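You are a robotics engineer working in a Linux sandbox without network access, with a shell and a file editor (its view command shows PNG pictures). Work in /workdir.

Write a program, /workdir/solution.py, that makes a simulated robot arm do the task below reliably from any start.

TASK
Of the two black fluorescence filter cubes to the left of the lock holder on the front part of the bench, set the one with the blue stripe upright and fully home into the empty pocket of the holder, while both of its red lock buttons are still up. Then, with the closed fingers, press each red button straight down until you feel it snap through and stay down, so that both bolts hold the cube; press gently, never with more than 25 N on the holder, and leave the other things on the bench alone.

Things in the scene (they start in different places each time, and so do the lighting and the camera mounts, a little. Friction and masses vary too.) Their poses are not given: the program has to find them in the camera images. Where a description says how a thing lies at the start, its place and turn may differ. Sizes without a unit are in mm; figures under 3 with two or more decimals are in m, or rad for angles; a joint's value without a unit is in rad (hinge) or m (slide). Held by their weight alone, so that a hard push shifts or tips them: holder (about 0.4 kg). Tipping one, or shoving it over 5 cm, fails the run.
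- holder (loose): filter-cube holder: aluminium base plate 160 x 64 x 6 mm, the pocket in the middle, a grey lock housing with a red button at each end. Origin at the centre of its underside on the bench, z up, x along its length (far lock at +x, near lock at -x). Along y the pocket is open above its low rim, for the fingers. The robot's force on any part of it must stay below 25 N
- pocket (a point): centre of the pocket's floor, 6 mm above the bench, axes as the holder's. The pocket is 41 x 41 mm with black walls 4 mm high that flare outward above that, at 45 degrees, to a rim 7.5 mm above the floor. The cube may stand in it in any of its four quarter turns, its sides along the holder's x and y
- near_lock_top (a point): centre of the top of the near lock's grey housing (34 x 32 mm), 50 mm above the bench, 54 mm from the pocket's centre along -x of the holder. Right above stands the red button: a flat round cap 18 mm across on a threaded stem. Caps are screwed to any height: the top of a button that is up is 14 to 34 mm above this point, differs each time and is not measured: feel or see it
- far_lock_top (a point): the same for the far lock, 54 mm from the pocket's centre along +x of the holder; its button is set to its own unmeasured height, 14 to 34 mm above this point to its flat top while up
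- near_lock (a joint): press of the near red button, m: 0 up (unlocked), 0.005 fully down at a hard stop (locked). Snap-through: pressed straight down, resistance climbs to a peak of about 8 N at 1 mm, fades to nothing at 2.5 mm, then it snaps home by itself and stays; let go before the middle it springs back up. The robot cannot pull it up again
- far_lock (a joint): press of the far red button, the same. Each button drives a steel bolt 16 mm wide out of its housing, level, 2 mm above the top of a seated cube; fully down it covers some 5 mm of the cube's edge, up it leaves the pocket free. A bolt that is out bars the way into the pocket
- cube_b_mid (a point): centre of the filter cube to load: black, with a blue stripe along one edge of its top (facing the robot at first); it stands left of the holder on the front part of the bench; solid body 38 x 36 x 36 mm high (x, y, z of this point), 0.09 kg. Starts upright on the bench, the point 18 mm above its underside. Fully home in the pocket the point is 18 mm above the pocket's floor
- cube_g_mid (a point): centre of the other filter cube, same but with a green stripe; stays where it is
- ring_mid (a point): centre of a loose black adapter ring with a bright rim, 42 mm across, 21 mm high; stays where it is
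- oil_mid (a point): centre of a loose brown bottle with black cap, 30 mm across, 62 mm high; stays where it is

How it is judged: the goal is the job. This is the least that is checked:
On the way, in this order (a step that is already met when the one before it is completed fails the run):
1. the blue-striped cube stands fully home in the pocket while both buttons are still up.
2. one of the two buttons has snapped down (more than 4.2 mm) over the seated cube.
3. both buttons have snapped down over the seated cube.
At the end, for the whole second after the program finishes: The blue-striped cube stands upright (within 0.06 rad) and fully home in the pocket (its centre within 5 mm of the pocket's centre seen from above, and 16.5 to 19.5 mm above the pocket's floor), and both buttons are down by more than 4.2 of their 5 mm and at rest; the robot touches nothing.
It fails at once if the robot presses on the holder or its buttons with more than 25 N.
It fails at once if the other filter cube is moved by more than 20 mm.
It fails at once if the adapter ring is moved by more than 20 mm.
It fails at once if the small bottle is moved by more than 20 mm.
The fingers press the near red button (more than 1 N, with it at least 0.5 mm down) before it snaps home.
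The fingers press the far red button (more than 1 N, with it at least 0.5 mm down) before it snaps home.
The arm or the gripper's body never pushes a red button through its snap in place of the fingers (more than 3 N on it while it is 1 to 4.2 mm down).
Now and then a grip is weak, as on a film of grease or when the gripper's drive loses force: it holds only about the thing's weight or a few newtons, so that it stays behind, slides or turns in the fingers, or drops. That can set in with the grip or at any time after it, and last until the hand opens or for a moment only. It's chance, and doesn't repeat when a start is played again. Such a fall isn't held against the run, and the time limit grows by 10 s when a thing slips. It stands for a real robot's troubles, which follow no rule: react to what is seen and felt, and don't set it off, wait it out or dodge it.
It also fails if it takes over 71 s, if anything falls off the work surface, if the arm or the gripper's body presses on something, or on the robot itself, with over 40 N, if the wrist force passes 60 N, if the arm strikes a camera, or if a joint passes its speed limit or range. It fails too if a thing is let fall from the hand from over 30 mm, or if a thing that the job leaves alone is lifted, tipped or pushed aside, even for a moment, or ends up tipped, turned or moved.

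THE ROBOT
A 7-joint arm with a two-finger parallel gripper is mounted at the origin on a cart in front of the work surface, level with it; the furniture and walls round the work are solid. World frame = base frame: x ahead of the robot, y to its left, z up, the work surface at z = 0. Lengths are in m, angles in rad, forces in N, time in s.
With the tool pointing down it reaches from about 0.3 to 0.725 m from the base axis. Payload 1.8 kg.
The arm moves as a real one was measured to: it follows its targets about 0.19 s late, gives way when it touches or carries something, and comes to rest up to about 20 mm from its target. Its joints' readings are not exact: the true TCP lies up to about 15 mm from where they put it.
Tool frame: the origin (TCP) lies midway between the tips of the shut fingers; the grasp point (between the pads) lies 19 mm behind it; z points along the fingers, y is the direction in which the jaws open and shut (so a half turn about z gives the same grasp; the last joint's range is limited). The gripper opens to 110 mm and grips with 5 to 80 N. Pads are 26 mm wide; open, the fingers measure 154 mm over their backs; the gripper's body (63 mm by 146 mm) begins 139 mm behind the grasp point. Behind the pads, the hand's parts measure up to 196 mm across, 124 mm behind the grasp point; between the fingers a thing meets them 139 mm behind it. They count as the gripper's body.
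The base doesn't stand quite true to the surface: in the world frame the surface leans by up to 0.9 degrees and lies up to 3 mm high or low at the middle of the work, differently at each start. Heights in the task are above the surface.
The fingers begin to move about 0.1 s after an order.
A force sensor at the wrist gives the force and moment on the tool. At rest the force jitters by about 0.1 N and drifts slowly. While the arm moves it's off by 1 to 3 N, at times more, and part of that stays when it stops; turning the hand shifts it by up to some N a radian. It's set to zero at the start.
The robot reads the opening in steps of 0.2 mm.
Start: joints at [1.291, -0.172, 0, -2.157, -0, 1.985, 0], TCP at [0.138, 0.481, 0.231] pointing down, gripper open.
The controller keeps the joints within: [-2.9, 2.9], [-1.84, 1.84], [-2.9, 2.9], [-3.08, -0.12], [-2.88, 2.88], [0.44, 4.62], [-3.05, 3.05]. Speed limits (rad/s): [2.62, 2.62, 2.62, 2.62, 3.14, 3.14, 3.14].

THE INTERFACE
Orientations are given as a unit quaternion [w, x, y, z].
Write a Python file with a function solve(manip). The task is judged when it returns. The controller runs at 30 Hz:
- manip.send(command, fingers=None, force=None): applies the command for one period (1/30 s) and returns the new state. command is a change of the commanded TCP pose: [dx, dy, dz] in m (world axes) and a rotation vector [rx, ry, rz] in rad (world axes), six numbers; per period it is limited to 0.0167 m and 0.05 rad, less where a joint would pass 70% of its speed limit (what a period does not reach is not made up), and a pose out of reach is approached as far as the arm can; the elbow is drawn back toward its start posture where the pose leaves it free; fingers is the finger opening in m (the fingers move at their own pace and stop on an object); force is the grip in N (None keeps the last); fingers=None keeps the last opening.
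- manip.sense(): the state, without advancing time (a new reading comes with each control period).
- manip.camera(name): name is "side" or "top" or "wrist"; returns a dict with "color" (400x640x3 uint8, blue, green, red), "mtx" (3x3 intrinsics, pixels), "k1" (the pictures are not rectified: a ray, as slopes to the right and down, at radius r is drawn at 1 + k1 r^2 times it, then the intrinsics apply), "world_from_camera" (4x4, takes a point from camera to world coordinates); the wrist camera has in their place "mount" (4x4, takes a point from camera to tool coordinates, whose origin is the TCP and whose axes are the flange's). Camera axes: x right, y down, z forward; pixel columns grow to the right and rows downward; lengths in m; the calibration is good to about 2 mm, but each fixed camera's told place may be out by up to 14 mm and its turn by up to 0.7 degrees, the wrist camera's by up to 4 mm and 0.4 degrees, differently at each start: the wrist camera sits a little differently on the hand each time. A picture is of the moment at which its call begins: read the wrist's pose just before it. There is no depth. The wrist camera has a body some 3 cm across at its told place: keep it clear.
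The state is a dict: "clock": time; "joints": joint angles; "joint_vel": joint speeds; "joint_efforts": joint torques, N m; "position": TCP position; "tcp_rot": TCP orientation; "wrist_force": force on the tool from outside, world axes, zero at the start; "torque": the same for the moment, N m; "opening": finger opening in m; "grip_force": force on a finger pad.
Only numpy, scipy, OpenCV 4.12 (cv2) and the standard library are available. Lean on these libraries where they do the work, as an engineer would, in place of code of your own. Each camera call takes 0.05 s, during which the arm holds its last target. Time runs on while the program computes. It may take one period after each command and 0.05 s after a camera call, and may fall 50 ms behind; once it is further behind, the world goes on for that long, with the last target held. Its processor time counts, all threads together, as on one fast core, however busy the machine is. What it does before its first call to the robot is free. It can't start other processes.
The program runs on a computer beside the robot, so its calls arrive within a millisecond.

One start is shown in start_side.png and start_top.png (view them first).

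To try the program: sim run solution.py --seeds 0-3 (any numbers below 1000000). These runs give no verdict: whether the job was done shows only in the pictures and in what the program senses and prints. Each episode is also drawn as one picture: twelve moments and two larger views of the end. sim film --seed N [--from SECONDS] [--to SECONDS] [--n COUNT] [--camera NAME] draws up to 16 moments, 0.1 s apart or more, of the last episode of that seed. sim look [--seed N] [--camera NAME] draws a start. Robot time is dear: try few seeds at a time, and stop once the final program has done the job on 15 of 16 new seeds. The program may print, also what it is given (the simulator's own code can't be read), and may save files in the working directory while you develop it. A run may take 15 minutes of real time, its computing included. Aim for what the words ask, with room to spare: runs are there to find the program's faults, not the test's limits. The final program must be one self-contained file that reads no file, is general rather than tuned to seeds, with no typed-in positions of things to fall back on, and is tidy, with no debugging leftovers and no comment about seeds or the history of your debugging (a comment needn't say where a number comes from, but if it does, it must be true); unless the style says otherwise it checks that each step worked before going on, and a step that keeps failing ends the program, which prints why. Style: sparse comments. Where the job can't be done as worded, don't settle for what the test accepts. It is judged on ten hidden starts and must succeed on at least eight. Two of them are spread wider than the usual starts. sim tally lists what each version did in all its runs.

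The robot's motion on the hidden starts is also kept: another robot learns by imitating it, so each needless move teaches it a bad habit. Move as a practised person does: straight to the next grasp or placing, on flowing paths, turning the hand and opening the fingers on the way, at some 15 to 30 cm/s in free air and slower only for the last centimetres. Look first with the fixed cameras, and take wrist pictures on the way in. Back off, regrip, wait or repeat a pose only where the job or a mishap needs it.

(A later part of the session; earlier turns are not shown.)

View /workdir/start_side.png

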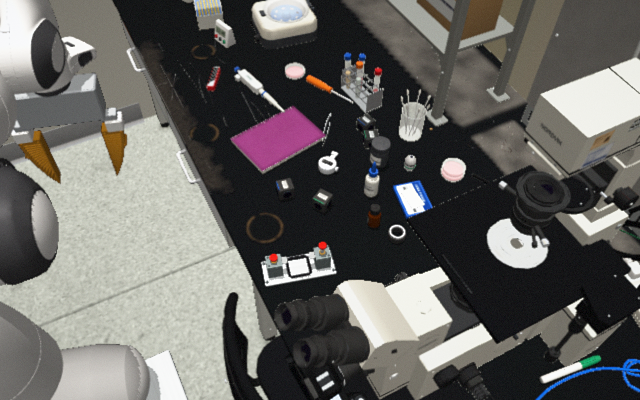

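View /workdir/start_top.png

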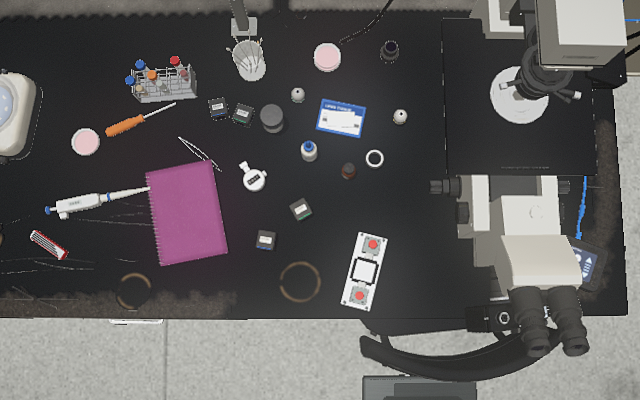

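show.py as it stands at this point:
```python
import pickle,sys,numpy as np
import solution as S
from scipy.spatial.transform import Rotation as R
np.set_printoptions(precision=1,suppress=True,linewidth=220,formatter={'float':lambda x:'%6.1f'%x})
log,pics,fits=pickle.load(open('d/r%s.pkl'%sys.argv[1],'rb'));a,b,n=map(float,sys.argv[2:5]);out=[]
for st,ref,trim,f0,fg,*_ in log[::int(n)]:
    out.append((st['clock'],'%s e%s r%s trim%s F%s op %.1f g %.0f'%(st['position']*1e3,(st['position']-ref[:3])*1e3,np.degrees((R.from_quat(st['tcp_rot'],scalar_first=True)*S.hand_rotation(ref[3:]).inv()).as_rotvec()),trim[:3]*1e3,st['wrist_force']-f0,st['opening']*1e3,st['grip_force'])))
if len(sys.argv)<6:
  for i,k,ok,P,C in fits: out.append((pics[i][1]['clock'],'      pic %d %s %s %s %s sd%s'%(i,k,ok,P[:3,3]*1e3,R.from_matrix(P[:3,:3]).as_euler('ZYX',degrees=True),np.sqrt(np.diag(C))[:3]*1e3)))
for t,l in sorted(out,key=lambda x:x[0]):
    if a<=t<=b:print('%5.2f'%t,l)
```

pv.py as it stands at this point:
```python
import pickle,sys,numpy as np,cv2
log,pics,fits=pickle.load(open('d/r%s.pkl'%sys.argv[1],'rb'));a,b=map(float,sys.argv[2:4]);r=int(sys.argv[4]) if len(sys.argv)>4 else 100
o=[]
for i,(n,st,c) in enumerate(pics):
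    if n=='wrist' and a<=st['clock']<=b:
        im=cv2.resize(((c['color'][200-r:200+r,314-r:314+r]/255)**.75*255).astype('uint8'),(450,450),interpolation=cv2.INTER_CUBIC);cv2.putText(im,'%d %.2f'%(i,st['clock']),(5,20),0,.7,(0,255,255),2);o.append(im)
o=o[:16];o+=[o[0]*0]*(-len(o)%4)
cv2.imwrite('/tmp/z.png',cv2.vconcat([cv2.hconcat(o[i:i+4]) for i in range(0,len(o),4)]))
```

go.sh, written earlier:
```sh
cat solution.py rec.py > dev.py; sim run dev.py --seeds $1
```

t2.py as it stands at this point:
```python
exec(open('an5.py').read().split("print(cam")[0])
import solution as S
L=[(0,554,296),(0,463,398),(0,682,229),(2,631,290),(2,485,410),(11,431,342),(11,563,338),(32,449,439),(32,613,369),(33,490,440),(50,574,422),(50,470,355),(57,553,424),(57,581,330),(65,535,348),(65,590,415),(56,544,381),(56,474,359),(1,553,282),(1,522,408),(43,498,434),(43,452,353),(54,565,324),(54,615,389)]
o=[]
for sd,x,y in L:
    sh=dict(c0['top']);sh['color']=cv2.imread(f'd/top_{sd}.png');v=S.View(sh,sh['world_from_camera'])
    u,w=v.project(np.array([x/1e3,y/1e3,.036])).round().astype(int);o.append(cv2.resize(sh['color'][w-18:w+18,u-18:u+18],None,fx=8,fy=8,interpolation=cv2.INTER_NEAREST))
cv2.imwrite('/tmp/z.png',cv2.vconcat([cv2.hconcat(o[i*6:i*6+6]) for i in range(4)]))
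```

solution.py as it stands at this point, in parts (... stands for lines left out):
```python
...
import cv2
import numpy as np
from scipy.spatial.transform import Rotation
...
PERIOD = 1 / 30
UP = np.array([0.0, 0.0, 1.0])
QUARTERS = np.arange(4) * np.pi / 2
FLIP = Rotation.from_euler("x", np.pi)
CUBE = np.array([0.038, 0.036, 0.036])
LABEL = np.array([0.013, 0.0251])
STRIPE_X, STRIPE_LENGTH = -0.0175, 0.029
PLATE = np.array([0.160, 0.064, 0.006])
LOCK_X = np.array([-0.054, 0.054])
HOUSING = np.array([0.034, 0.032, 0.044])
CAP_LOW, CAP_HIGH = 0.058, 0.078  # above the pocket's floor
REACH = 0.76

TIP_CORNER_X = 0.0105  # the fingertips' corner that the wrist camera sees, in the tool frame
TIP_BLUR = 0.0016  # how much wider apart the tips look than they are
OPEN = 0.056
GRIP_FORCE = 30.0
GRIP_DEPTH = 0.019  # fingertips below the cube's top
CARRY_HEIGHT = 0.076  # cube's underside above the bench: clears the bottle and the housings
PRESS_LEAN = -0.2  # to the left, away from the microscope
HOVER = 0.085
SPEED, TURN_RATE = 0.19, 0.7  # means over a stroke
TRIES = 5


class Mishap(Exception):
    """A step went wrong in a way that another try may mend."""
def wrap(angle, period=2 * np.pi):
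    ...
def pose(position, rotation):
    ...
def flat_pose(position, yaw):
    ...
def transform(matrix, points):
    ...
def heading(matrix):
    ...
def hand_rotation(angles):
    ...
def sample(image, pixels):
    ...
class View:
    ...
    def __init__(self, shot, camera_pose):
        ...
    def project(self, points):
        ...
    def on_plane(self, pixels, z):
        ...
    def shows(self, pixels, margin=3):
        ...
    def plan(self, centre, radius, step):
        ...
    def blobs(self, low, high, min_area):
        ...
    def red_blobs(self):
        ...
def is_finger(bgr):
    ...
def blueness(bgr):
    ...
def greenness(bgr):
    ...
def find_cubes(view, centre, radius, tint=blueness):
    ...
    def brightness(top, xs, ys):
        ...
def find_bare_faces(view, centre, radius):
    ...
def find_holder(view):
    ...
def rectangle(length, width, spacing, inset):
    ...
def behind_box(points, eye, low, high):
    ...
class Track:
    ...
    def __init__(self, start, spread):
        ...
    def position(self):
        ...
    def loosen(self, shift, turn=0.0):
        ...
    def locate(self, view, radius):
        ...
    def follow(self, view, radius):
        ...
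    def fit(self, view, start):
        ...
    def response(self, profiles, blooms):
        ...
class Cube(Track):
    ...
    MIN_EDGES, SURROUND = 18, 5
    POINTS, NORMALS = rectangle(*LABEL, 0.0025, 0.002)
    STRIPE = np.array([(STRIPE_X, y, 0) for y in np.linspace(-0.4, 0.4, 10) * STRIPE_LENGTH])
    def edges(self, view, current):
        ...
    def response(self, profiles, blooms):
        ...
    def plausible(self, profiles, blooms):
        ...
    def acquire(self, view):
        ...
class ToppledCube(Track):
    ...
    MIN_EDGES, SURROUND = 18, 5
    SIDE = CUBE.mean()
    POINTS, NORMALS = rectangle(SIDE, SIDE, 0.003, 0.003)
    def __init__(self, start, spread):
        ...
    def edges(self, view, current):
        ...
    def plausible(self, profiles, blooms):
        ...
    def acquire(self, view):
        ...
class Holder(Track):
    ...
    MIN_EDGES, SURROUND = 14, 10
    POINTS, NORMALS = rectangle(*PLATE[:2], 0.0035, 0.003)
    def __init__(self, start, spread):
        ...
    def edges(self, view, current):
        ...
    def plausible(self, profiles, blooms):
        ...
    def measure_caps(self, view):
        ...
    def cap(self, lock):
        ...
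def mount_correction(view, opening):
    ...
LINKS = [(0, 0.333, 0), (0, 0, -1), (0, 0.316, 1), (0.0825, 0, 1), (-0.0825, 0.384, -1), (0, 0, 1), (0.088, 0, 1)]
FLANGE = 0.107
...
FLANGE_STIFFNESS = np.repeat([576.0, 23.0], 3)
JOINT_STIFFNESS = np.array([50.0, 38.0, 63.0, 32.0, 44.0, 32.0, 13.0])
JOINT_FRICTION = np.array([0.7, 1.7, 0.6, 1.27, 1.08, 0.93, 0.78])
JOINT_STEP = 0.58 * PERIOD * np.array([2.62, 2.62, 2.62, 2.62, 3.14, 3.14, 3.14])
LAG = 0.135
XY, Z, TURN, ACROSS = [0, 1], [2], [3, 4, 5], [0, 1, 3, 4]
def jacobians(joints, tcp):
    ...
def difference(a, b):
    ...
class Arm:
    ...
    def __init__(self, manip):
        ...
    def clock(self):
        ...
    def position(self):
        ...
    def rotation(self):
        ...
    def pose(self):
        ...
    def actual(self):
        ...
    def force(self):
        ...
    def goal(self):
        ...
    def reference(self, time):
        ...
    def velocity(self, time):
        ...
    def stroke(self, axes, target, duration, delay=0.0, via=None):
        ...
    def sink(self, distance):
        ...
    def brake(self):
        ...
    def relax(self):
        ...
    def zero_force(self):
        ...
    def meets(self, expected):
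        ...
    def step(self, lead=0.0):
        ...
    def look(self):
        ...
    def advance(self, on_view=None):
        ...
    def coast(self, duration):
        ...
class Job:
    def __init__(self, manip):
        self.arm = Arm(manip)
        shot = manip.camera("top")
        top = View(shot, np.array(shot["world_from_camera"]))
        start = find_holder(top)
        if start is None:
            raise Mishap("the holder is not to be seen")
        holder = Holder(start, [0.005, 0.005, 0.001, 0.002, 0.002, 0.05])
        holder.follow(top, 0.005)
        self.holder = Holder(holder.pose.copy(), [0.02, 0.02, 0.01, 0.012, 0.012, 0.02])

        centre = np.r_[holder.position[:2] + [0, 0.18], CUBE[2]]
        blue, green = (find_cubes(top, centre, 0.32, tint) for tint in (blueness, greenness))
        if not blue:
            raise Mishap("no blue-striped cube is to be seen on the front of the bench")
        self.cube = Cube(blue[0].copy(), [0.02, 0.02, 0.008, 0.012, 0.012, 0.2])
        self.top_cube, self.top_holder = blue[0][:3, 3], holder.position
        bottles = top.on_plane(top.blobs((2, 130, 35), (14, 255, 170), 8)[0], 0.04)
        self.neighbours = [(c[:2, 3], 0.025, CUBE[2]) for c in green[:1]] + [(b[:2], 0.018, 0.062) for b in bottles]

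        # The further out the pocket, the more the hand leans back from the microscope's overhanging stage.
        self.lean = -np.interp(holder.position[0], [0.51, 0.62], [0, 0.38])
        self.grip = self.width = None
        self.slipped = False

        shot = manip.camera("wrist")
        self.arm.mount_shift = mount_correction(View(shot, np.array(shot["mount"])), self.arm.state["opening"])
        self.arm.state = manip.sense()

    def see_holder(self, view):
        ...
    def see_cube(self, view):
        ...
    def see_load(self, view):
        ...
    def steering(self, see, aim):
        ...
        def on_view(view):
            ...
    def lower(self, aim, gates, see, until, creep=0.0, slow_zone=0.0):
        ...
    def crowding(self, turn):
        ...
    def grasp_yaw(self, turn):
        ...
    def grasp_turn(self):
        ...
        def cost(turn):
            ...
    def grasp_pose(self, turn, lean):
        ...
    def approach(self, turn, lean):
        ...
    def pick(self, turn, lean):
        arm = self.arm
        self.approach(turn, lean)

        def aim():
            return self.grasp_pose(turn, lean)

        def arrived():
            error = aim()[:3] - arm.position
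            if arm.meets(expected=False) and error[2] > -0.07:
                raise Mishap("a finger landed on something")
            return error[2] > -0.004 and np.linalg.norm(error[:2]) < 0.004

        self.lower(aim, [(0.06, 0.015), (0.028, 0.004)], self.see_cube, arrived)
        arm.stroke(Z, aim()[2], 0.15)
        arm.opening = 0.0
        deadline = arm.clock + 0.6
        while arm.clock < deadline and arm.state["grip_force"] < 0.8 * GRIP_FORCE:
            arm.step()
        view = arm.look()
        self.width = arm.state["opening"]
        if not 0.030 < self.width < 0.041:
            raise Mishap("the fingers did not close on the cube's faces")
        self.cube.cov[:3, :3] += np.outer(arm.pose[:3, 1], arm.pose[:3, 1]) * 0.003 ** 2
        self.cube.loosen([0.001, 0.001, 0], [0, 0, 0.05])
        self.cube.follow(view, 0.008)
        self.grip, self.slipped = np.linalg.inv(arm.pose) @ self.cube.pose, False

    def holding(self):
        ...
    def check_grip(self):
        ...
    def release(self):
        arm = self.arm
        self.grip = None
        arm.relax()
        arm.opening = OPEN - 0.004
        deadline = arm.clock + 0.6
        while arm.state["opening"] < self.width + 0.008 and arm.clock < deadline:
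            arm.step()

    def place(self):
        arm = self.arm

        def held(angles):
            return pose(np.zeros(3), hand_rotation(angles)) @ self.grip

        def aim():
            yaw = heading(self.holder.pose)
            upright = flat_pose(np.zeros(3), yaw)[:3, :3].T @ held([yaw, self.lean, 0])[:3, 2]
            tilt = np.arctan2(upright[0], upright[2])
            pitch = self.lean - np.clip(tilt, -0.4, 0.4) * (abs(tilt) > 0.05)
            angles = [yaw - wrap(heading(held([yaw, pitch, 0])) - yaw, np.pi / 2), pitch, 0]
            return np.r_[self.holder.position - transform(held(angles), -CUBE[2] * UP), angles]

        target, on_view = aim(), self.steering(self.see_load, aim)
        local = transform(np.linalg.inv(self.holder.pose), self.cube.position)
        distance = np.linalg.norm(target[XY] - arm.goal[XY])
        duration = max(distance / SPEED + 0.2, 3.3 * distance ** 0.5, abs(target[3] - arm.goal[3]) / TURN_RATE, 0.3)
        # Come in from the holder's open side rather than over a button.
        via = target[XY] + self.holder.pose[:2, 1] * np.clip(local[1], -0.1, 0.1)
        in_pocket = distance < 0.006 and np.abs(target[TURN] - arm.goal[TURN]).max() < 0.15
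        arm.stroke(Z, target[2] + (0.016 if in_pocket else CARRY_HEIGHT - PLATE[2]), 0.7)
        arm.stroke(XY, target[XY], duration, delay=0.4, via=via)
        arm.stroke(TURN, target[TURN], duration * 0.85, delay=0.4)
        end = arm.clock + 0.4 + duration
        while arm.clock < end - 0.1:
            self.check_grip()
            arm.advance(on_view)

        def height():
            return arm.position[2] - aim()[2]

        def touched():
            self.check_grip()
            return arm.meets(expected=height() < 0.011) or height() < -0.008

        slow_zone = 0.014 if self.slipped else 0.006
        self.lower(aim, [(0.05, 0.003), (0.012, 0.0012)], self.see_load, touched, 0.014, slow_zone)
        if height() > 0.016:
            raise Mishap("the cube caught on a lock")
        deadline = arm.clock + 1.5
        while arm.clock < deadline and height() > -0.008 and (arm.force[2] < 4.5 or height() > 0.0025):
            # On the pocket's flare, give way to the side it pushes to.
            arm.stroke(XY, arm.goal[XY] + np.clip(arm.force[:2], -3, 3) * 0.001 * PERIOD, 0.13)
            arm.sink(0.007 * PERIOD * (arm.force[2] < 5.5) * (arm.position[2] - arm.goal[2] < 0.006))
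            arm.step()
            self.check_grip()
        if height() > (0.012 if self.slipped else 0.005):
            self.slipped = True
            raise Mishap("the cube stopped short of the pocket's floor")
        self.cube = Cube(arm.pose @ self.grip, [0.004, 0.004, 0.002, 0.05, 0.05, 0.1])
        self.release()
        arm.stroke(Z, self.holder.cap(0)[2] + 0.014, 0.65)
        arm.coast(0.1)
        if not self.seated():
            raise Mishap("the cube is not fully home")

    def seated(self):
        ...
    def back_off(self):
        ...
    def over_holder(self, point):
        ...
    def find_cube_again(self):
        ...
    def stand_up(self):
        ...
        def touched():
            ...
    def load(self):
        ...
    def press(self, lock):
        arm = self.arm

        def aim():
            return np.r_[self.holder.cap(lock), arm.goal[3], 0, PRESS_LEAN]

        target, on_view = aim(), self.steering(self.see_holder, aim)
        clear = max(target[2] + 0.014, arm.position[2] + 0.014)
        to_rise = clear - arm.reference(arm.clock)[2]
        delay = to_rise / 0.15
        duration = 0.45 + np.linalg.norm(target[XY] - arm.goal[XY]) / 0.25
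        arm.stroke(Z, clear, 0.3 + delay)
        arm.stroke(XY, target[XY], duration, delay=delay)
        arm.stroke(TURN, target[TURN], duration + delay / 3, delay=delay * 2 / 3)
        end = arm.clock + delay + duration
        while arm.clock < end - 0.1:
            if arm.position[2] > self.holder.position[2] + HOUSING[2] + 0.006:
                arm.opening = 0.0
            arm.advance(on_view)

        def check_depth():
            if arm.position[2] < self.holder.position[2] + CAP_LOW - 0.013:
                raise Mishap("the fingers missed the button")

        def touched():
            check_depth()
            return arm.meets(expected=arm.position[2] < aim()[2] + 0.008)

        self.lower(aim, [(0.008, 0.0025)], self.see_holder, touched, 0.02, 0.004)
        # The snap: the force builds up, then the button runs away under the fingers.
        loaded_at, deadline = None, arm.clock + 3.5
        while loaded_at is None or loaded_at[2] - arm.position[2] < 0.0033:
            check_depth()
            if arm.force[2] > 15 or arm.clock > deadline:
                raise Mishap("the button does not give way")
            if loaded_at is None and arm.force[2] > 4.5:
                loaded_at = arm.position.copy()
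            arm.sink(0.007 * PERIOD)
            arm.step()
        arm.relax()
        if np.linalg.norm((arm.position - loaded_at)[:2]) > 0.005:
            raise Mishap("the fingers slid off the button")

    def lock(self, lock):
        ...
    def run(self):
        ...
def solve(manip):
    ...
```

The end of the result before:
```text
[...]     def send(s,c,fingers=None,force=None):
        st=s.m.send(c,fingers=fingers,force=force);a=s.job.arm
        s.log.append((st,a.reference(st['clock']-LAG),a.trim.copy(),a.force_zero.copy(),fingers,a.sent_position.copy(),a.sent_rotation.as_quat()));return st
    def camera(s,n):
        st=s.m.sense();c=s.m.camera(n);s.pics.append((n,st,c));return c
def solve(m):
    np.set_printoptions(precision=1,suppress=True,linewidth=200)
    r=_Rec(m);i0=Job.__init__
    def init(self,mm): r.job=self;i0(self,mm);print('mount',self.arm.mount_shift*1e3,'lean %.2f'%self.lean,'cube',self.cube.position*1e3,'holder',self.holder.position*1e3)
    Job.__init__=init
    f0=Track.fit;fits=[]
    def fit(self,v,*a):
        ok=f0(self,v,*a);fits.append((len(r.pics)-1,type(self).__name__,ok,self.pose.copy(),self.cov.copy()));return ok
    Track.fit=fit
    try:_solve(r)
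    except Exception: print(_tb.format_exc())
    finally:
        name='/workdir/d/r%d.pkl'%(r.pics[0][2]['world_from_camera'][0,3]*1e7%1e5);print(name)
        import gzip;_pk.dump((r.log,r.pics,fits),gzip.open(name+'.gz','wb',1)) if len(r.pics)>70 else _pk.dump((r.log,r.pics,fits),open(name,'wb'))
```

```bash
cd /workdir && cat > dist.py <<'E'
import pickle,glob,cv2,numpy as np,solution as S,gzip
np.set_printoptions(precision=3,suppress=True,linewidth=200)
log,pics,fits=pickle.load(open('d/r72860.pkl','rb'))
Ms=[];rows=[]
for f in glob.glob('d/r*.pkl'):
    try: log,p,fits=pickle.load(open(f,'rb'))
    except Exception: continue
    c=p[0][2];Ms.append(c['world_from_camera'])
    h=[P for i,k,ok,P,C in fits if k=='Holder' and ok]
    if len(h)>3: rows.append(np.r_[h[0][:2,3],h[-1][:2,3],S.heading(h[-1]),S.transform(h[-1],[.054,0,0])[:2]])
rows=np.array(rows);print(rows[np.argsort(rows[:,6])])
M=np.mean(Ms,0);print(M,np.std(Ms,0))
c=pics[0][2];out=[]
for i in range(80):
    im=cv2.imread('d/top_%d.png'%i)
    if im.shape[0]!=400: im=cv2.resize(im,(640,400),interpolation=cv2.INTER_AREA)
    v=S.View(dict(c,color=im),M);h=S.find_holder(v)
    if h is not None: out.append(np.r_[i,h[:2,3],S.heading(h),S.transform(h,[.054,0,0])[:2]])
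out=np.array(out);print(len(out));print(np.percentile(out[:,1:],[0,5,25,50,75,95,100],axis=0));print(out[np.argsort(out[:,5])][:14])
E
python3 dist.py
```

View /workdir/pics/part_0_203.png

```text
[[ 0.529  0.088  0.53   0.073  0.078  0.583  0.077]
 [ 0.502  0.098  0.497  0.085 -0.152  0.55   0.077]
 [ 0.492  0.111  0.513  0.089 -0.132  0.566  0.082]
 [ 0.52   0.097  0.551  0.109 -0.151  0.604  0.101]
 [ 0.52   0.097  0.551  0.109 -0.151  0.604  0.101]
 [ 0.545  0.094  0.56   0.105  0.094  0.614  0.111]
 [ 0.615  0.149  0.63   0.123 -0.209  0.683  0.112]
 [ 0.545  0.123  0.566  0.101  0.303  0.618  0.117]
 [ 0.655  0.12   0.665  0.118  0.055  0.719  0.121]
 [ 0.598  0.148  0.628  0.142 -0.343  0.679  0.124]
 [ 0.519  0.133  0.544  0.11   0.283  0.595  0.125]
 [ 0.644  0.143  0.659  0.136 -0.164  0.712  0.127]
 [ 0.636  0.167  0.647  0.15  -0.309  0.699  0.133]
 [ 0.528  0.166  0.53   0.154 -0.138  0.584  0.146]
 [ 0.554  0.171  0.562  0.151 -0.077  0.616  0.147]
 [ 0.508  0.14   0.531  0.148  0.046  0.585  0.15 ]
 [ 0.598  0.161  0.599  0.148  0.07   0.653  0.152]
 [ 0.536  0.14   0.548  0.15   0.102  0.602  0.155]
 [ 0.469  0.157  0.488  0.174 -0.336  0.539  0.156]
 [ 0.553  0.193  0.579  0.183 -0.273  0.631  0.169]
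 [ 0.604  0.189  0.619  0.183 -0.213  0.672  0.172]
 [ 0.523  0.177  0.556  0.175 -0.015  0.61   0.174]
 [ 0.527  0.202  0.537  0.174  0.237  0.589  0.187]
 [ 0.522  0.173  0.535  0.184  0.157  0.588  0.192]
 [ 0.586  0.226  0.599  0.207 -0.26   0.651  0.193]
 [ 0.477  0.217  0.497  0.216  0.207  0.55   0.227]
 [ 0.576  0.253  0.576  0.23  -0.001  0.63   0.23 ]
 [ 0.56   0.24   0.575  0.245 -0.04   0.628  0.243]
 [ 0.462  0.234  0.491  0.243  0.125  0.545  0.25 ]]
[[-0.002 -0.992  0.125  0.418]
 [-1.     0.002  0.001  0.291]
 [-0.001 -0.125 -0.992  1.375]
 [ 0.     0.     0.     1.   ]] [[0.017 0.002 0.018 0.022]
 [0.    0.018 0.017 0.015]
 [0.018 0.018 0.002 0.013]
 [0.    0.    0.    0.   ]]
80
[[ 0.446  0.061 -0.36   0.498  0.07 ]
 [ 0.466  0.083 -0.331  0.519  0.091]
 [ 0.495  0.134 -0.175  0.548  0.13 ]
 [ 0.523  0.165 -0.035  0.577  0.159]
 [ 0.562  0.204  0.154  0.615  0.197]
 [ 0.623  0.246  0.306  0.677  0.254]
 [ 0.662  0.315  0.361  0.714  0.312]]
[[ 9.     0.516  0.061  0.176  0.569  0.07 ]
 [36.     0.491  0.074 -0.042  0.545  0.072]
 [38.     0.504  0.068  0.089  0.558  0.073]
 [ 0.     0.513  0.109 -0.36   0.564  0.09 ]
 [35.     0.498  0.076  0.294  0.549  0.091]
 [62.     0.524  0.102 -0.156  0.577  0.094]
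 [67.     0.465  0.104 -0.157  0.519  0.095]
 [43.     0.537  0.084  0.27   0.589  0.098]
 [44.     0.512  0.088  0.361  0.562  0.107]
 [ 3.     0.519  0.103  0.084  0.572  0.108]
 [12.     0.486  0.131 -0.256  0.538  0.117]
 [70.     0.496  0.102  0.303  0.547  0.118]
 [58.     0.509  0.131 -0.229  0.562  0.119]
 [16.     0.593  0.126 -0.112  0.647  0.12 ]]
```

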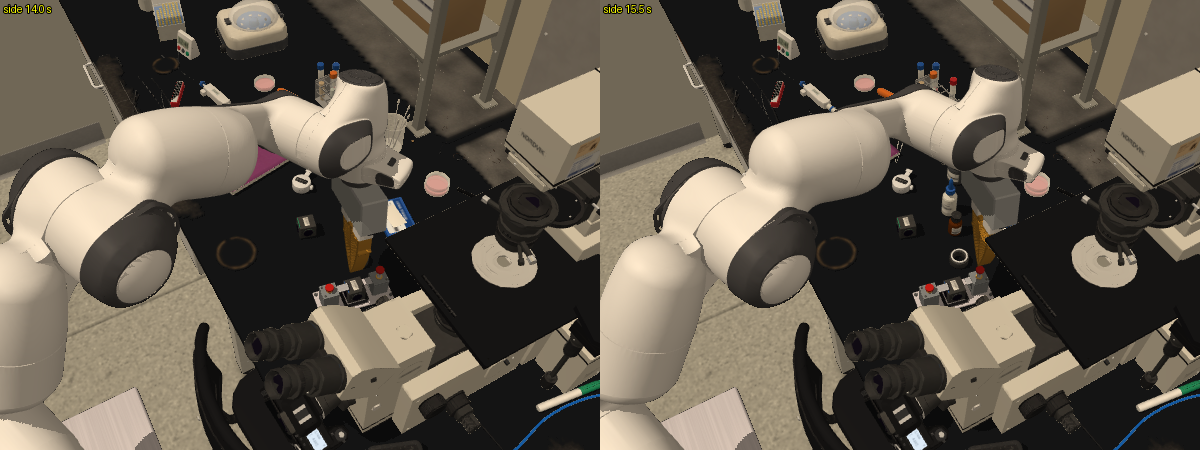

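```bash
cd /workdir && python3 - <<'E'
s=open('solution.py').read()
def rp(a,b):
    global s
    assert s.count(a)==1,a
    s=s.replace(a,b)
rp("PRESS_LEAN = -0.2  # to the left, away from the microscope\n","")
rp("[0.51, 0.62], [0, 0.38])","[0.51, 0.655], [0, 0.5])")
rp("        self.grip = self.width = None\n","        self.extra_roll = 0.0\n        self.grip = self.width = None\n")
rp('''        arm = self.arm

        def aim():
            return np.r_[self.holder.cap(lock), arm.goal[3], 0, PRESS_LEAN]
''','''        arm = self.arm
        # The nearer the button is to the microscope, the more the hand leans to the left; it still moves straight down.
        x, y, _ = self.holder.cap(lock)
        roll = np.interp(y, [0.09, 0.21], [0.48, 0]) * np.interp(x, [0.54, 0.59], [0.5, 1]) + self.extra_roll

        def aim():
            return np.r_[self.holder.cap(lock), arm.goal[3], 0, -min(roll, 0.6)]
''')
rp('''        duration = 0.45 + np.linalg.norm(target[XY] - arm.goal[XY]) / 0.25
''','''        duration = max(0.45 + np.linalg.norm(target[XY] - arm.goal[XY]) / 0.25,
                       np.linalg.norm(target[TURN] - arm.goal[TURN]) / TURN_RATE)
''')
rp('''        self.lower(aim, [(0.008, 0.0025)], self.see_holder, touched, 0.02, 0.004)
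''','''        self.lower(aim, [(0.008, 0.0025)], self.see_holder, touched, 0.02, 0.004)
        if arm.position[2] > aim()[2] + 0.01:
            self.extra_roll += 0.15
            raise Mishap("something stops the hand above the button")
''')
open('solution.py','w').write(s)
print(max(map(len,s.splitlines())))
E
sh go.sh 203; sh go.sh 5; sh go.sh 11;  sh go.sh 9; ls -t d/r*.pkl | head -4
```

```text
120
seed 203: ran (15.07 s)
  peaks (forces smoothed over 0.04 s; joint_speed as a share of its limit): {'wrist_N': 12.87, 'joint_speed': 0.42}
  printed:
    mount [-1.2  0.5 -4.7] lean -0.36 cube [551.2 405.3  36. ] holder [614.9 149.1   6. ]
    The cube is seated and both buttons have snapped down.
    /workdir/d/r72860.pkl
seed 203 drawn, picture: /workdir/pics/film_46_203.png
1 run
seed 5: ran (15.5 s)
  peaks (forces smoothed over 0.04 s; joint_speed as a share of its limit): {'wrist_N': 12.09, 'joint_speed': 0.48}
  printed:
    mount [-5.1  0.2 -0.8] lean -0.46 cube [538.  444.8  36. ] holder [643.6 142.6   6. ]
    The cube is seated and both buttons have snapped down.
    /workdir/d/r10681.pkl
seed 5 drawn, picture: /workdir/pics/film_47_5.png
1 run
seed 11: ran (14.28 s)
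  peaks (forces smoothed over 0.04 s; joint_speed as a share of its limit): {'wrist_N': 12.25, 'joint_speed': 0.46}
  printed:
    mount [ 0.4 -0.9 -1. ] lean -0.30 cube [422.2 332.3  36. ] holder [598.4 148.    6. ]
    The cube is seated and both buttons have snapped down.
    /workdir/d/r93111.pkl
seed 11 drawn, picture: /workdir/pics/film_48_11.png
1 run
seed 9: ran (16.4 s)
  peaks (forces smoothed over 0.04 s; joint_speed as a share of its limit): {'wrist_N': 12.78, 'joint_speed': 0.3}
  printed:
    mount [-2.2 -0.5 -0.1] lean -0.05 cube [598.1 323.3  36. ] holder [525.9  78.8   6.1]
    The cube is seated and both buttons have snapped down.
    /workdir/d/r73358.pkl
seed 9 drawn, picture: /workdir/pics/film_49_9.png
1 run
d/r73358.pkl
d/r93111.pkl
d/r10681.pkl
d/r72860.pkl
```

```bash
cd /workdir && cat > plt.py <<'E'
import pickle,sys,numpy as np,cv2
ims=[]
for i in sys.argv[1:]:
    log,pics,fits=pickle.load(open('d/r%s.pkl'%i,'rb'))
    t=np.array([l[0]['clock'] for l in log]);F=np.array([l[0]['wrist_force'] for l in log]);z=np.array([l[0]['position'][2] for l in log])
    im=np.full((280,1500,3),255,np.uint8)
    for f in (0,5,10,15):cv2.line(im,(0,210-12*f),(1500,210-12*f),(210,210,210))
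    for s in range(18):cv2.putText(im,str(s),(s*85,275),0,.4,(0,0,0))
    for y,c in ((F[:,0],(0,0,255)),(F[:,1],(0,160,0)),(F[:,2],(255,0,0)),(z*100,(0,0,0))):
        cv2.polylines(im,[np.int32(np.c_[t*85,210-12*y])],False,c,1,cv2.LINE_AA)
    cv2.putText(im,i,(5,15),0,.5,(0,0,0));ims.append(im)
cv2.imwrite('/tmp/z.png',cv2.vconcat(ims))
E
python3 plt.py 72860 10681 93111 73358
```

View /tmp/z.png

View /workdir/pics/film_47_5.png

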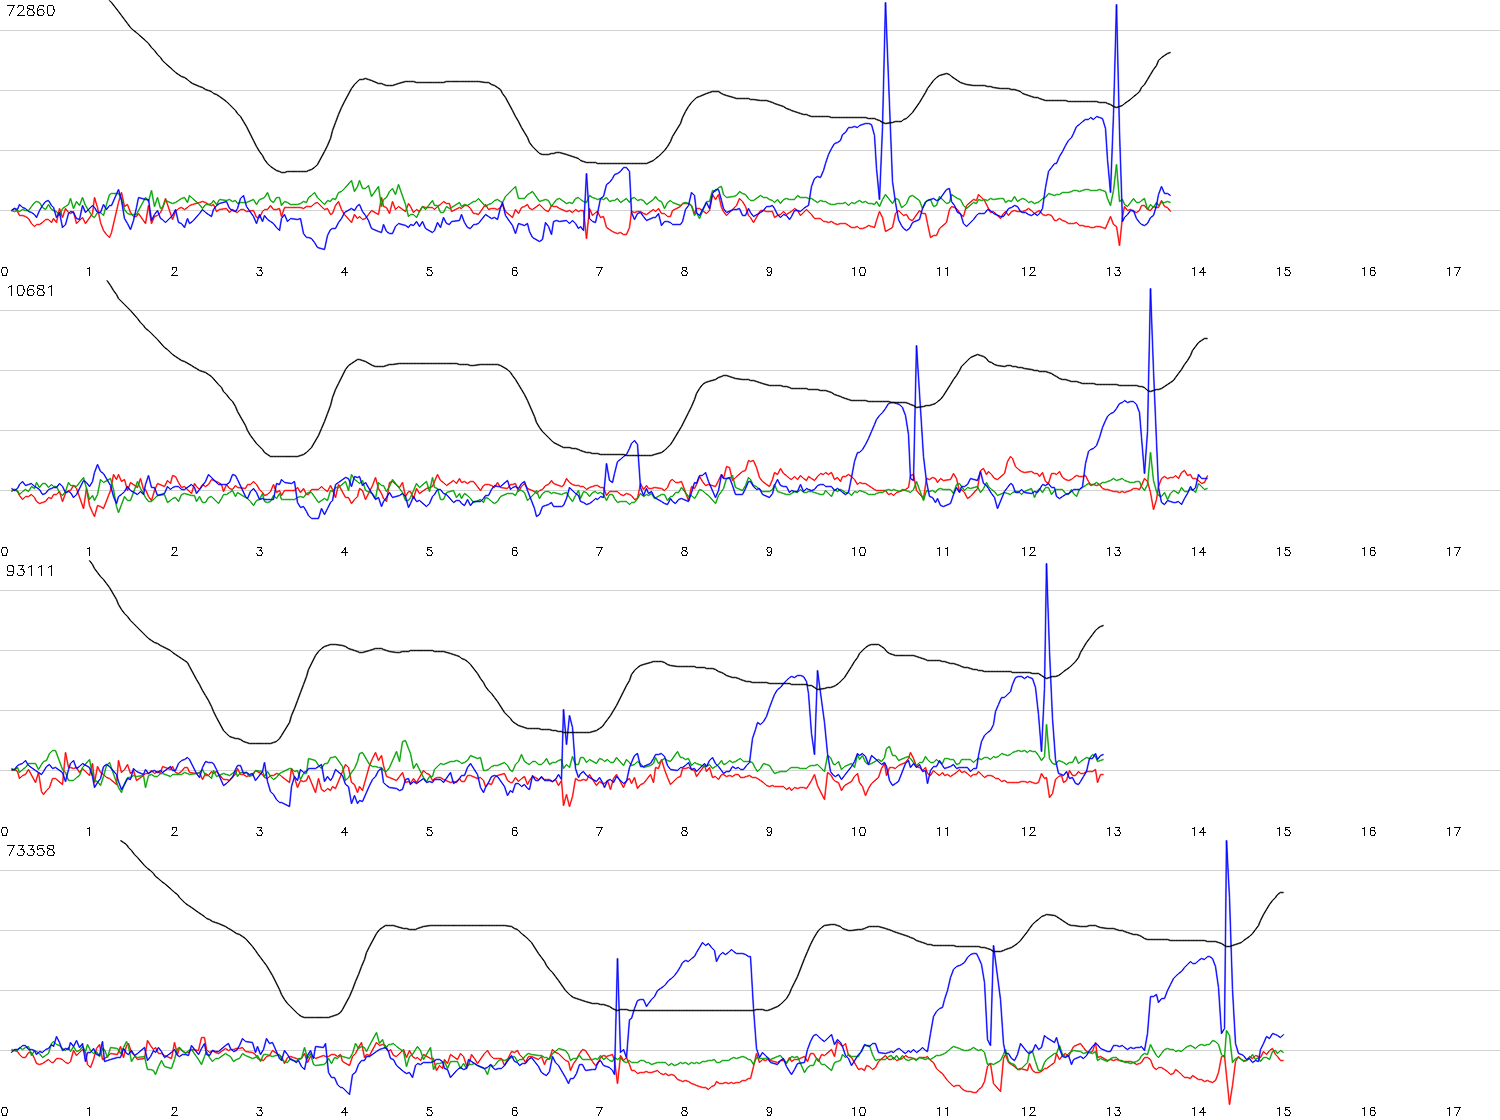

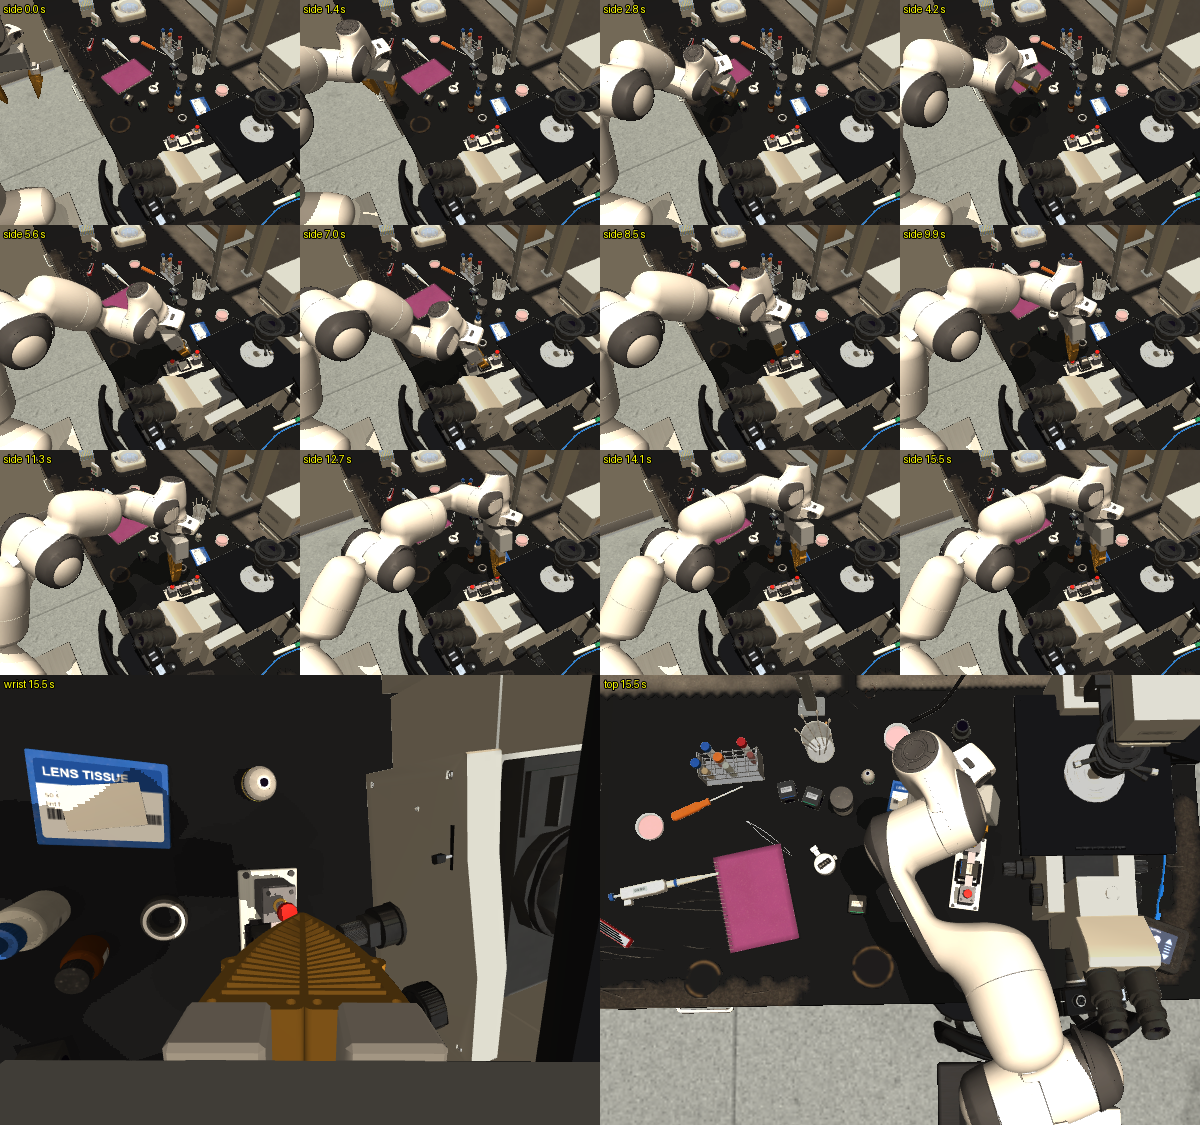

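```bash
cd /workdir && python3 show.py 73358 3 4.6 100; python3 show.py 73358 5.8 9.4 3; python3 pv.py 73358 5.5 11 70
```

View /tmp/z.png

```text
 3.20       pic 8 Cube True [ 594.8  315.3   47.3] [  15.0   -0.4   -0.5] sd[   0.3    0.2    1.0]
 3.72       pic 9 Cube True [ 594.3  315.3   46.6] [  15.0   -0.5   -0.5] sd[   0.3    0.1    0.9]
 3.87 [ 596.1  316.0   27.3] e[   0.8    0.6   -1.0] r[   0.1    0.1   -0.3] trim[   1.6    1.0    2.6] F[   0.0    0.1   -1.1] op 33.9 g 30
 4.03       pic 10 Cube True [ 594.6  314.2   53.5] [  15.1   -0.5   -0.7] sd[   0.1    0.1    0.1]
 4.35       pic 11 Cube True [ 594.2  313.0  106.0] [  15.0   -0.8   -0.5] sd[   0.1    0.1    0.1]
 5.83 [ 520.3   70.4  103.9] e[  -3.0    0.6   -0.0] r[   0.1    0.2   -0.1] trim[  -2.6   -0.6    5.3] F[  -0.2    0.0   -0.4] op 33.9 g 30
 5.93 [ 520.6   68.1  103.7] e[  -3.1   -0.2   -0.2] r[   0.0    0.2   -0.1] trim[  -2.2   -0.7    5.3] F[  -0.5    0.4    0.3] op 33.9 g 30
 5.93       pic 16 Holder True [ 522.5   67.5   14.3] [  10.3   -0.7   -0.2] sd[   0.2    0.1    1.0]
 5.93       pic 16 Cube True [ 518.9   67.6  123.0] [  10.2   -0.5   -0.3] sd[   0.1    0.1    0.1]
 6.08 [ 523.1   67.6  100.0] e[  -0.7   -0.6    0.1] r[   0.1   -0.1   -0.1] trim[  -1.9   -0.6    5.4] F[   0.7   -0.1    0.4] op 33.9 g 30
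 6.18 [ 521.8   68.2   94.6] e[  -2.0    0.0    2.7] r[   0.1    0.1   -0.0] trim[  -1.8   -0.5    5.3] F[  -0.5    0.4    0.1] op 33.9 g 30
 6.25       pic 17 Holder True [ 522.4   68.0   14.1] [  10.4   -0.7   -0.2] sd[   0.2    0.1    0.9]
 6.25       pic 17 Cube True [ 520.3   68.3  108.8] [  10.2   -0.7   -0.3] sd[   0.1    0.1    0.1]
 6.33 [ 522.2   69.1   80.8] e[  -1.6    1.0   -0.4] r[   0.2   -0.1    0.0] trim[  -1.6   -0.6    5.1] F[  -0.3    0.2   -0.4] op 33.9 g 30
 6.43 [ 520.9   68.0   70.2] e[  -2.9   -0.1    0.7] r[   0.1    0.2    0.0] trim[  -1.4   -0.7    5.2] F[  -0.2   -0.2   -0.9] op 33.9 g 30
 6.53 [ 522.2   68.1   61.2] e[  -1.6   -0.3    1.6] r[   0.1    0.0   -0.1] trim[  -1.1   -0.6    5.0] F[   0.4    0.3    0.5] op 33.9 g 30
 6.57       pic 18 Holder True [ 521.9   68.8   13.9] [  10.4   -0.7   -0.2] sd[   0.2    0.1    0.8]
 6.57       pic 18 Cube True [ 520.9   68.1   77.2] [  10.3   -0.8   -0.3] sd[   0.1    0.1    0.1]
 6.68 [ 520.7   68.3   47.4] e[  -3.0   -0.2    0.1] r[  -0.0    0.3    0.0] trim[  -0.9   -0.7    5.0] F[  -0.3    0.0   -0.9] op 33.9 g 30
 6.78 [ 521.7   68.1   43.0] e[  -1.9   -0.6   -1.1] r[  -0.2    0.2    0.1] trim[  -0.6   -0.6    5.0] F[  -0.0   -0.4    0.1] op 33.9 g 30
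 6.88 [ 524.0   68.5   40.4] e[   0.7   -0.7   -2.4] r[  -0.1   -0.1    0.0] trim[  -0.5   -0.5    5.2] F[   0.8   -0.4    0.5] op 33.9 g 30
 6.88       pic 19 Holder True [ 521.5   69.2   13.7] [  10.4   -0.6   -0.3] sd[   0.2    0.1    0.7]
 6.88       pic 19 Cube True [ 522.2   68.1   59.7] [  10.4   -0.8   -0.6] sd[   0.1    0.1    0.1]
 7.03 [ 522.2   69.3   38.5] e[  -1.0   -0.1    1.5] r[  -0.0    0.1    0.0] trim[  -0.4   -0.5    5.1] F[  -0.4   -0.3    1.1] op 33.9 g 30
 7.13 [ 523.0   69.4   36.8] e[  -0.0   -0.2    1.3] r[  -0.0   -0.1    0.0] trim[  -0.4   -0.5    5.0] F[   0.3   -0.2    0.7] op 33.9 g 30
 7.23 [ 522.0   69.3   33.9] e[  -0.9   -0.5   -0.5] r[  -0.1    0.1    0.0] trim[  -0.4   -0.4    4.9] F[  -0.0   -0.2    0.1] op 33.9 g 30
 7.33 [ 522.6   69.6   33.4] e[  -0.3   -0.2    0.6] r[  -0.0   -0.0    0.0] trim[  -0.3   -0.4    4.9] F[  -0.1   -0.5    2.2] op 33.9 g 30
 7.43 [ 523.0   69.7   33.3] e[   0.1   -0.1    1.9] r[   0.0   -0.1    0.0] trim[  -0.3   -0.4    4.9] F[  -0.9   -0.6    4.8] op 33.9 g 30
 7.53 [ 523.1   69.7   33.3] e[   0.3   -0.1    3.3] r[   0.0   -0.1    0.0] trim[  -0.3   -0.4    4.9] F[  -1.1   -0.4    6.4] op 33.9 g 30
 7.63 [ 523.3   69.7   33.3] e[   0.5    0.0    4.2] r[   0.1   -0.1   -0.0] trim[  -0.3   -0.4    4.9] F[  -1.1   -0.6    6.0] op 33.9 g 30
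 7.73 [ 523.4   69.7   33.3] e[   0.7    0.1    4.7] r[   0.1   -0.1   -0.0] trim[  -0.3   -0.4    4.9] F[  -0.9   -0.6    7.1] op 33.9 g 30
 7.83 [ 523.4   69.8   33.2] e[   0.9    0.1    4.8] r[   0.1   -0.1   -0.0] trim[  -0.3   -0.4    4.9] F[  -1.2   -0.7    7.6] op 33.9 g 30
 7.93 [ 523.5   69.8   33.2] e[   1.0    0.2    4.7] r[   0.2   -0.1   -0.1] trim[  -0.3   -0.4    4.9] F[  -1.3   -0.9    8.4] op 33.9 g 30
 8.03 [ 523.5   69.7   33.2] e[   1.1    0.3    4.7] r[   0.2   -0.1   -0.0] trim[  -0.3   -0.4    4.9] F[  -1.8   -0.7    9.4] op 33.9 g 30
 8.13 [ 523.5   69.8   33.2] e[   1.3    0.4    4.7] r[   0.1   -0.1    0.0] trim[  -0.3   -0.4    4.9] F[  -1.9   -0.6    9.8] op 33.9 g 30
 8.23 [ 523.5   69.8   33.2] e[   1.4    0.4    4.7] r[   0.2   -0.1    0.0] trim[  -0.3   -0.4    4.9] F[  -2.2   -0.7   10.7] op 33.9 g 30
 8.33 [ 523.5   69.7   33.2] e[   1.6    0.5    4.7] r[   0.2   -0.1    0.1] trim[  -0.3   -0.4    4.9] F[  -2.4   -0.5   11.0] op 33.9 g 30
 8.43 [ 523.7   69.8   33.2] e[   2.0    0.6    4.7] r[   0.1   -0.2    0.1] trim[  -0.3   -0.4    4.9] F[  -1.8   -0.6    9.5] op 33.9 g 30
 8.53 [ 523.8   69.8   33.2] e[   2.3    0.6    4.7] r[   0.1   -0.2    0.1] trim[  -0.3   -0.4    4.9] F[  -1.9   -0.4   10.1] op 33.9 g 30
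 8.63 [ 523.8   69.8   33.2] e[   2.5    0.7    4.7] r[   0.2   -0.2    0.1] trim[  -0.3   -0.4    4.9] F[  -1.9   -0.2   10.3] op 33.9 g 30
 8.73 [ 523.8   69.8   33.2] e[   2.7    0.7    4.7] r[   0.1   -0.2    0.1] trim[  -0.3   -0.4    4.9] F[  -1.7   -0.1   10.2] op 33.9 g 30
 8.83 [ 523.8   69.8   33.1] e[  -0.0    0.0   -0.0] r[   0.0   -0.0    0.0] trim[  -0.3   -0.4    4.9] F[  -1.6   -0.4    9.9] op 33.9 g 30
 8.93 [ 523.9   69.8   33.4] e[   0.1    0.0    0.2] r[   0.0   -0.0   -0.0] trim[  -0.3   -0.4    4.9] F[  -0.2   -0.3    1.5] op 45.4 g 0
 9.03 [ 523.9   70.0   33.3] e[   0.1    0.2    0.2] r[   0.1   -0.0   -0.0] trim[  -0.3   -0.4    4.9] F[   0.1   -0.2    1.5] op 51.3 g 0
 9.07       pic 20 Holder True [ 521.5   69.2   13.5] [  10.4   -0.7   -0.3] sd[   0.1    0.1    0.6]
 9.07       pic 20 Cube True [ 521.6   69.3   50.9] [  10.3   -1.1   -0.3] sd[   0.5    0.2    1.5]
 9.18 [ 523.3   70.4   37.8] e[  -0.5    0.6   -0.5] r[   0.1    0.1    0.1] trim[  -0.3   -0.5    4.8] F[  -0.0   -0.1    1.3] op 51.9 g 0
 9.28 [ 523.9   70.6   46.9] e[   0.1    0.8   -3.0] r[   0.1    0.1    0.1] trim[  -0.3   -0.5    4.9] F[   0.2   -0.3    0.4] op 51.9 g 0
 9.38 [ 524.7   70.7   61.4] e[   0.9    0.9   -4.0] r[   0.1    0.1    0.1] trim[  -0.3   -0.6    5.3] F[   0.1   -0.1    1.1] op 51.9 g 0
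 9.38       pic 21 Holder True [ 521.9   68.5   13.6] [  10.4   -0.7   -0.4] sd[   0.2    0.1    0.6]
```

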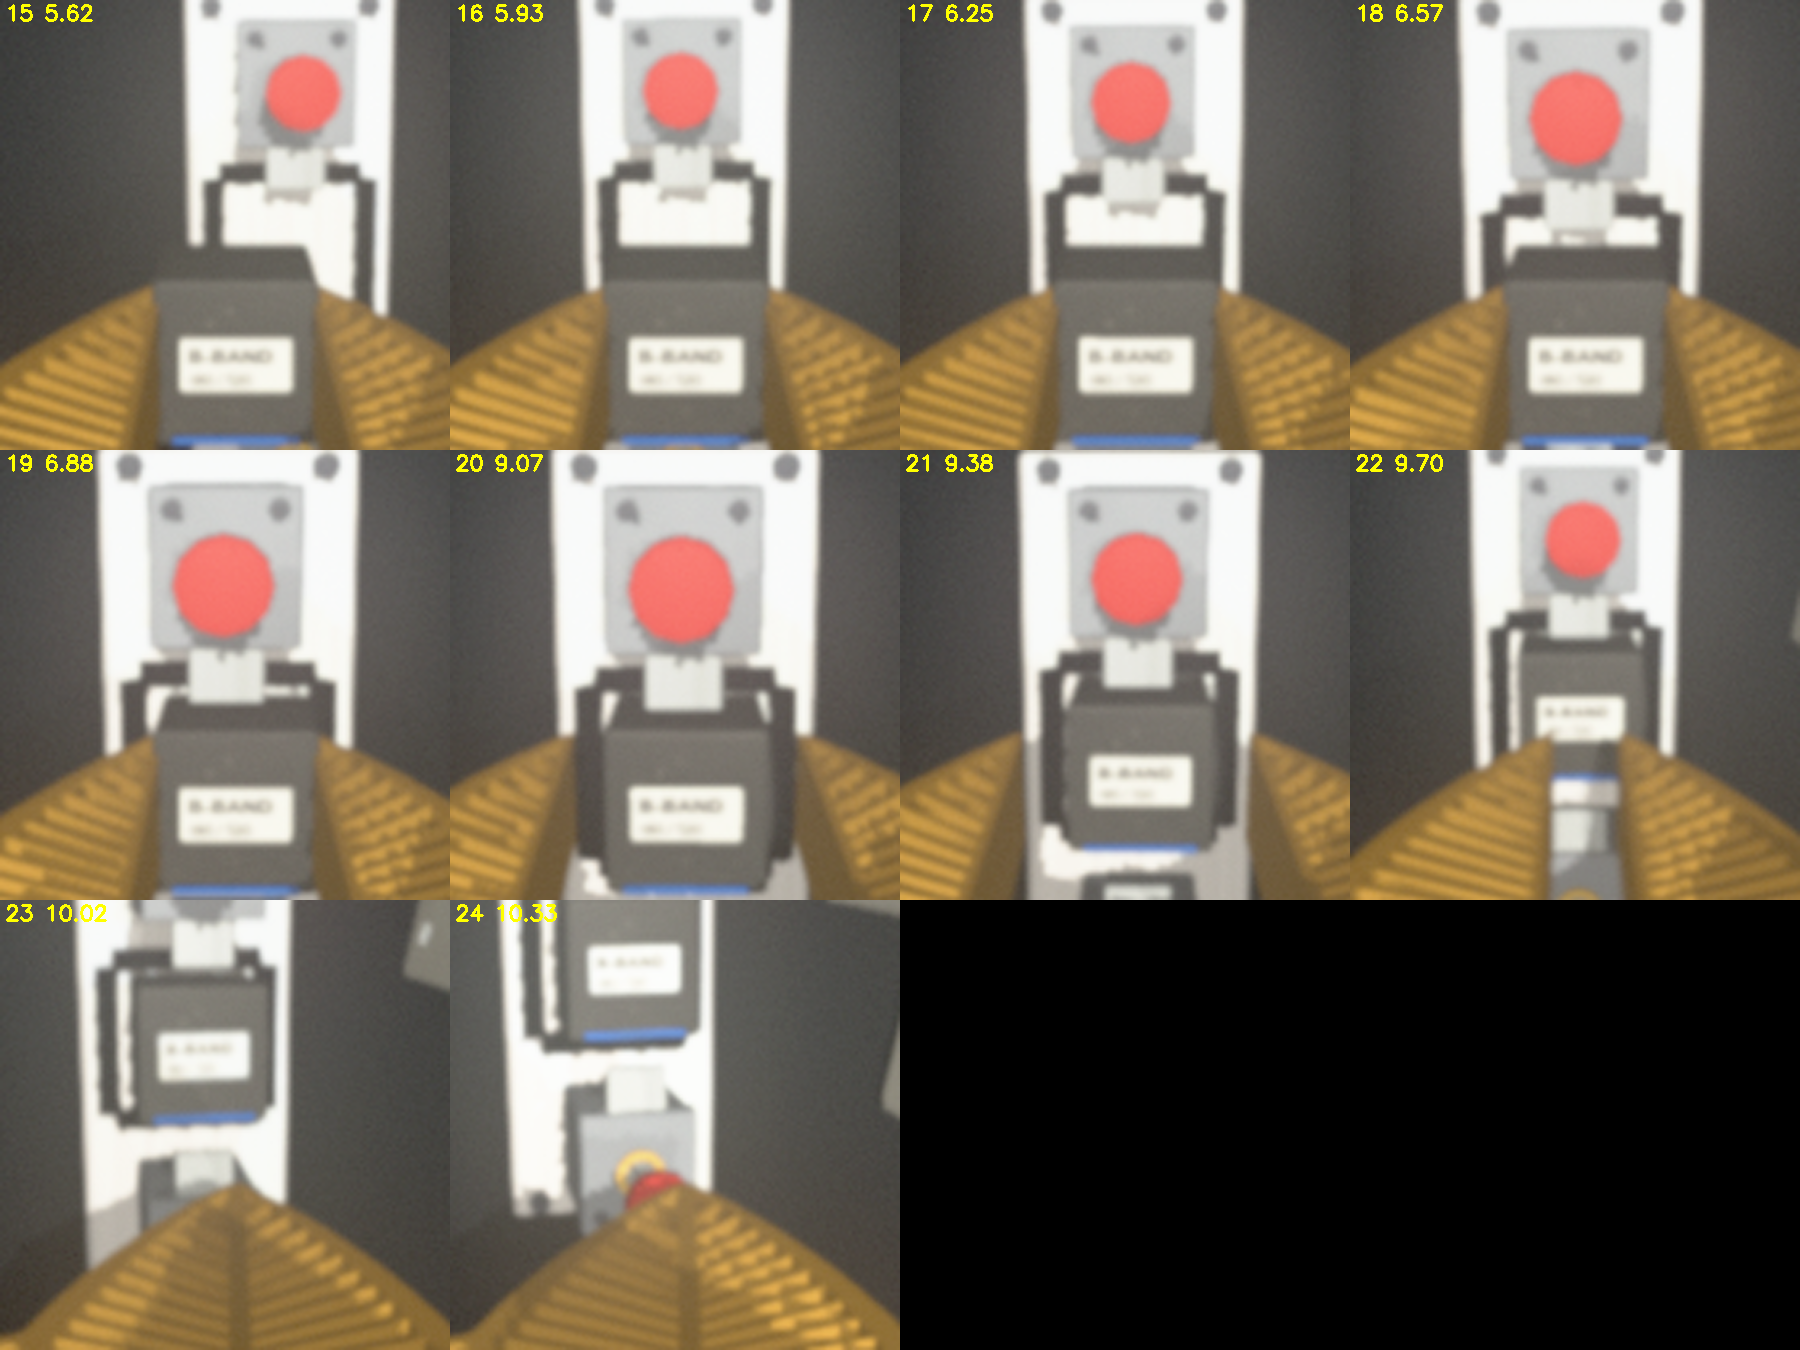

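```bash
cd /workdir && sed -i 's/or height() > 0.0025)/or height() > 0.0035)/' solution.py && grep -n "0.0035)" solution.py && sim run solution.py --seeds 204-211
```

```text
828:        while arm.clock < deadline and height() > -0.008 and (arm.force[2] < 4.5 or height() > 0.0035):
seed 204: ran (14.5 s)
  peaks (forces smoothed over 0.04 s; joint_speed as a share of its limit): {'wrist_N': 12.5, 'joint_speed': 0.39}
  printed:
    The cube is seated and both buttons have snapped down.
seed 205: ran (14.55 s)
  peaks (forces smoothed over 0.04 s; joint_speed as a share of its limit): {'wrist_N': 12.75, 'joint_speed': 0.36}
  printed:
    The cube is seated and both buttons have snapped down.
seed 206: ran (15.95 s)
  peaks (forces smoothed over 0.04 s; joint_speed as a share of its limit): {'wrist_N': 9.24, 'joint_speed': 0.35}
  printed:
    The cube is seated and both buttons have snapped down.
seed 207: ran (14.52 s)
  peaks (forces smoothed over 0.04 s; joint_speed as a share of its limit): {'wrist_N': 12.49, 'joint_speed': 0.41}
  printed:
    The cube is seated and both buttons have snapped down.
seed 208: ran (13.9 s)
  peaks (forces smoothed over 0.04 s; joint_speed as a share of its limit): {'wrist_N': 12.51, 'joint_speed': 0.27}
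  printed:
    The cube is seated and both buttons have snapped down.
seed 209: ran (25.12 s)
  peaks (forces smoothed over 0.04 s; joint_speed as a share of its limit): {'wrist_N': 10.73, 'joint_speed': 0.46}
  printed:
    At 8.5 s: the cube stopped short of the pocket's floor.
    At 12.9 s: the cube is not fully home.
    The cube is seated and both buttons have snapped down.
seed 210: ran (14.23 s)
  peaks (forces smoothed over 0.04 s; joint_speed as a share of its limit): {'wrist_N': 12.64, 'joint_speed': 0.33}
  printed:
    The cube is seated and both buttons have snapped down.
seed 211: ran (15.43 s)
  peaks (forces smoothed over 0.04 s; joint_speed as a share of its limit): {'wrist_N': 8.89, 'joint_speed': 0.27}
  printed:
    The cube is seated and both buttons have snapped down.
seed 204 drawn, picture: /workdir/pics/film_57_204.png
seed 205 drawn, picture: /workdir/pics/film_57_205.png
seed 206 drawn, picture: /workdir/pics/film_57_206.png
seed 207 drawn, picture: /workdir/pics/film_57_207.png
seed 208 drawn, picture: /workdir/pics/film_57_208.png
seed 209 drawn, picture: /workdir/pics/film_57_209.png
seed 210 drawn, picture: /workdir/pics/film_57_210.png
seed 211 drawn, picture: /workdir/pics/film_57_211.png
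8 run
```

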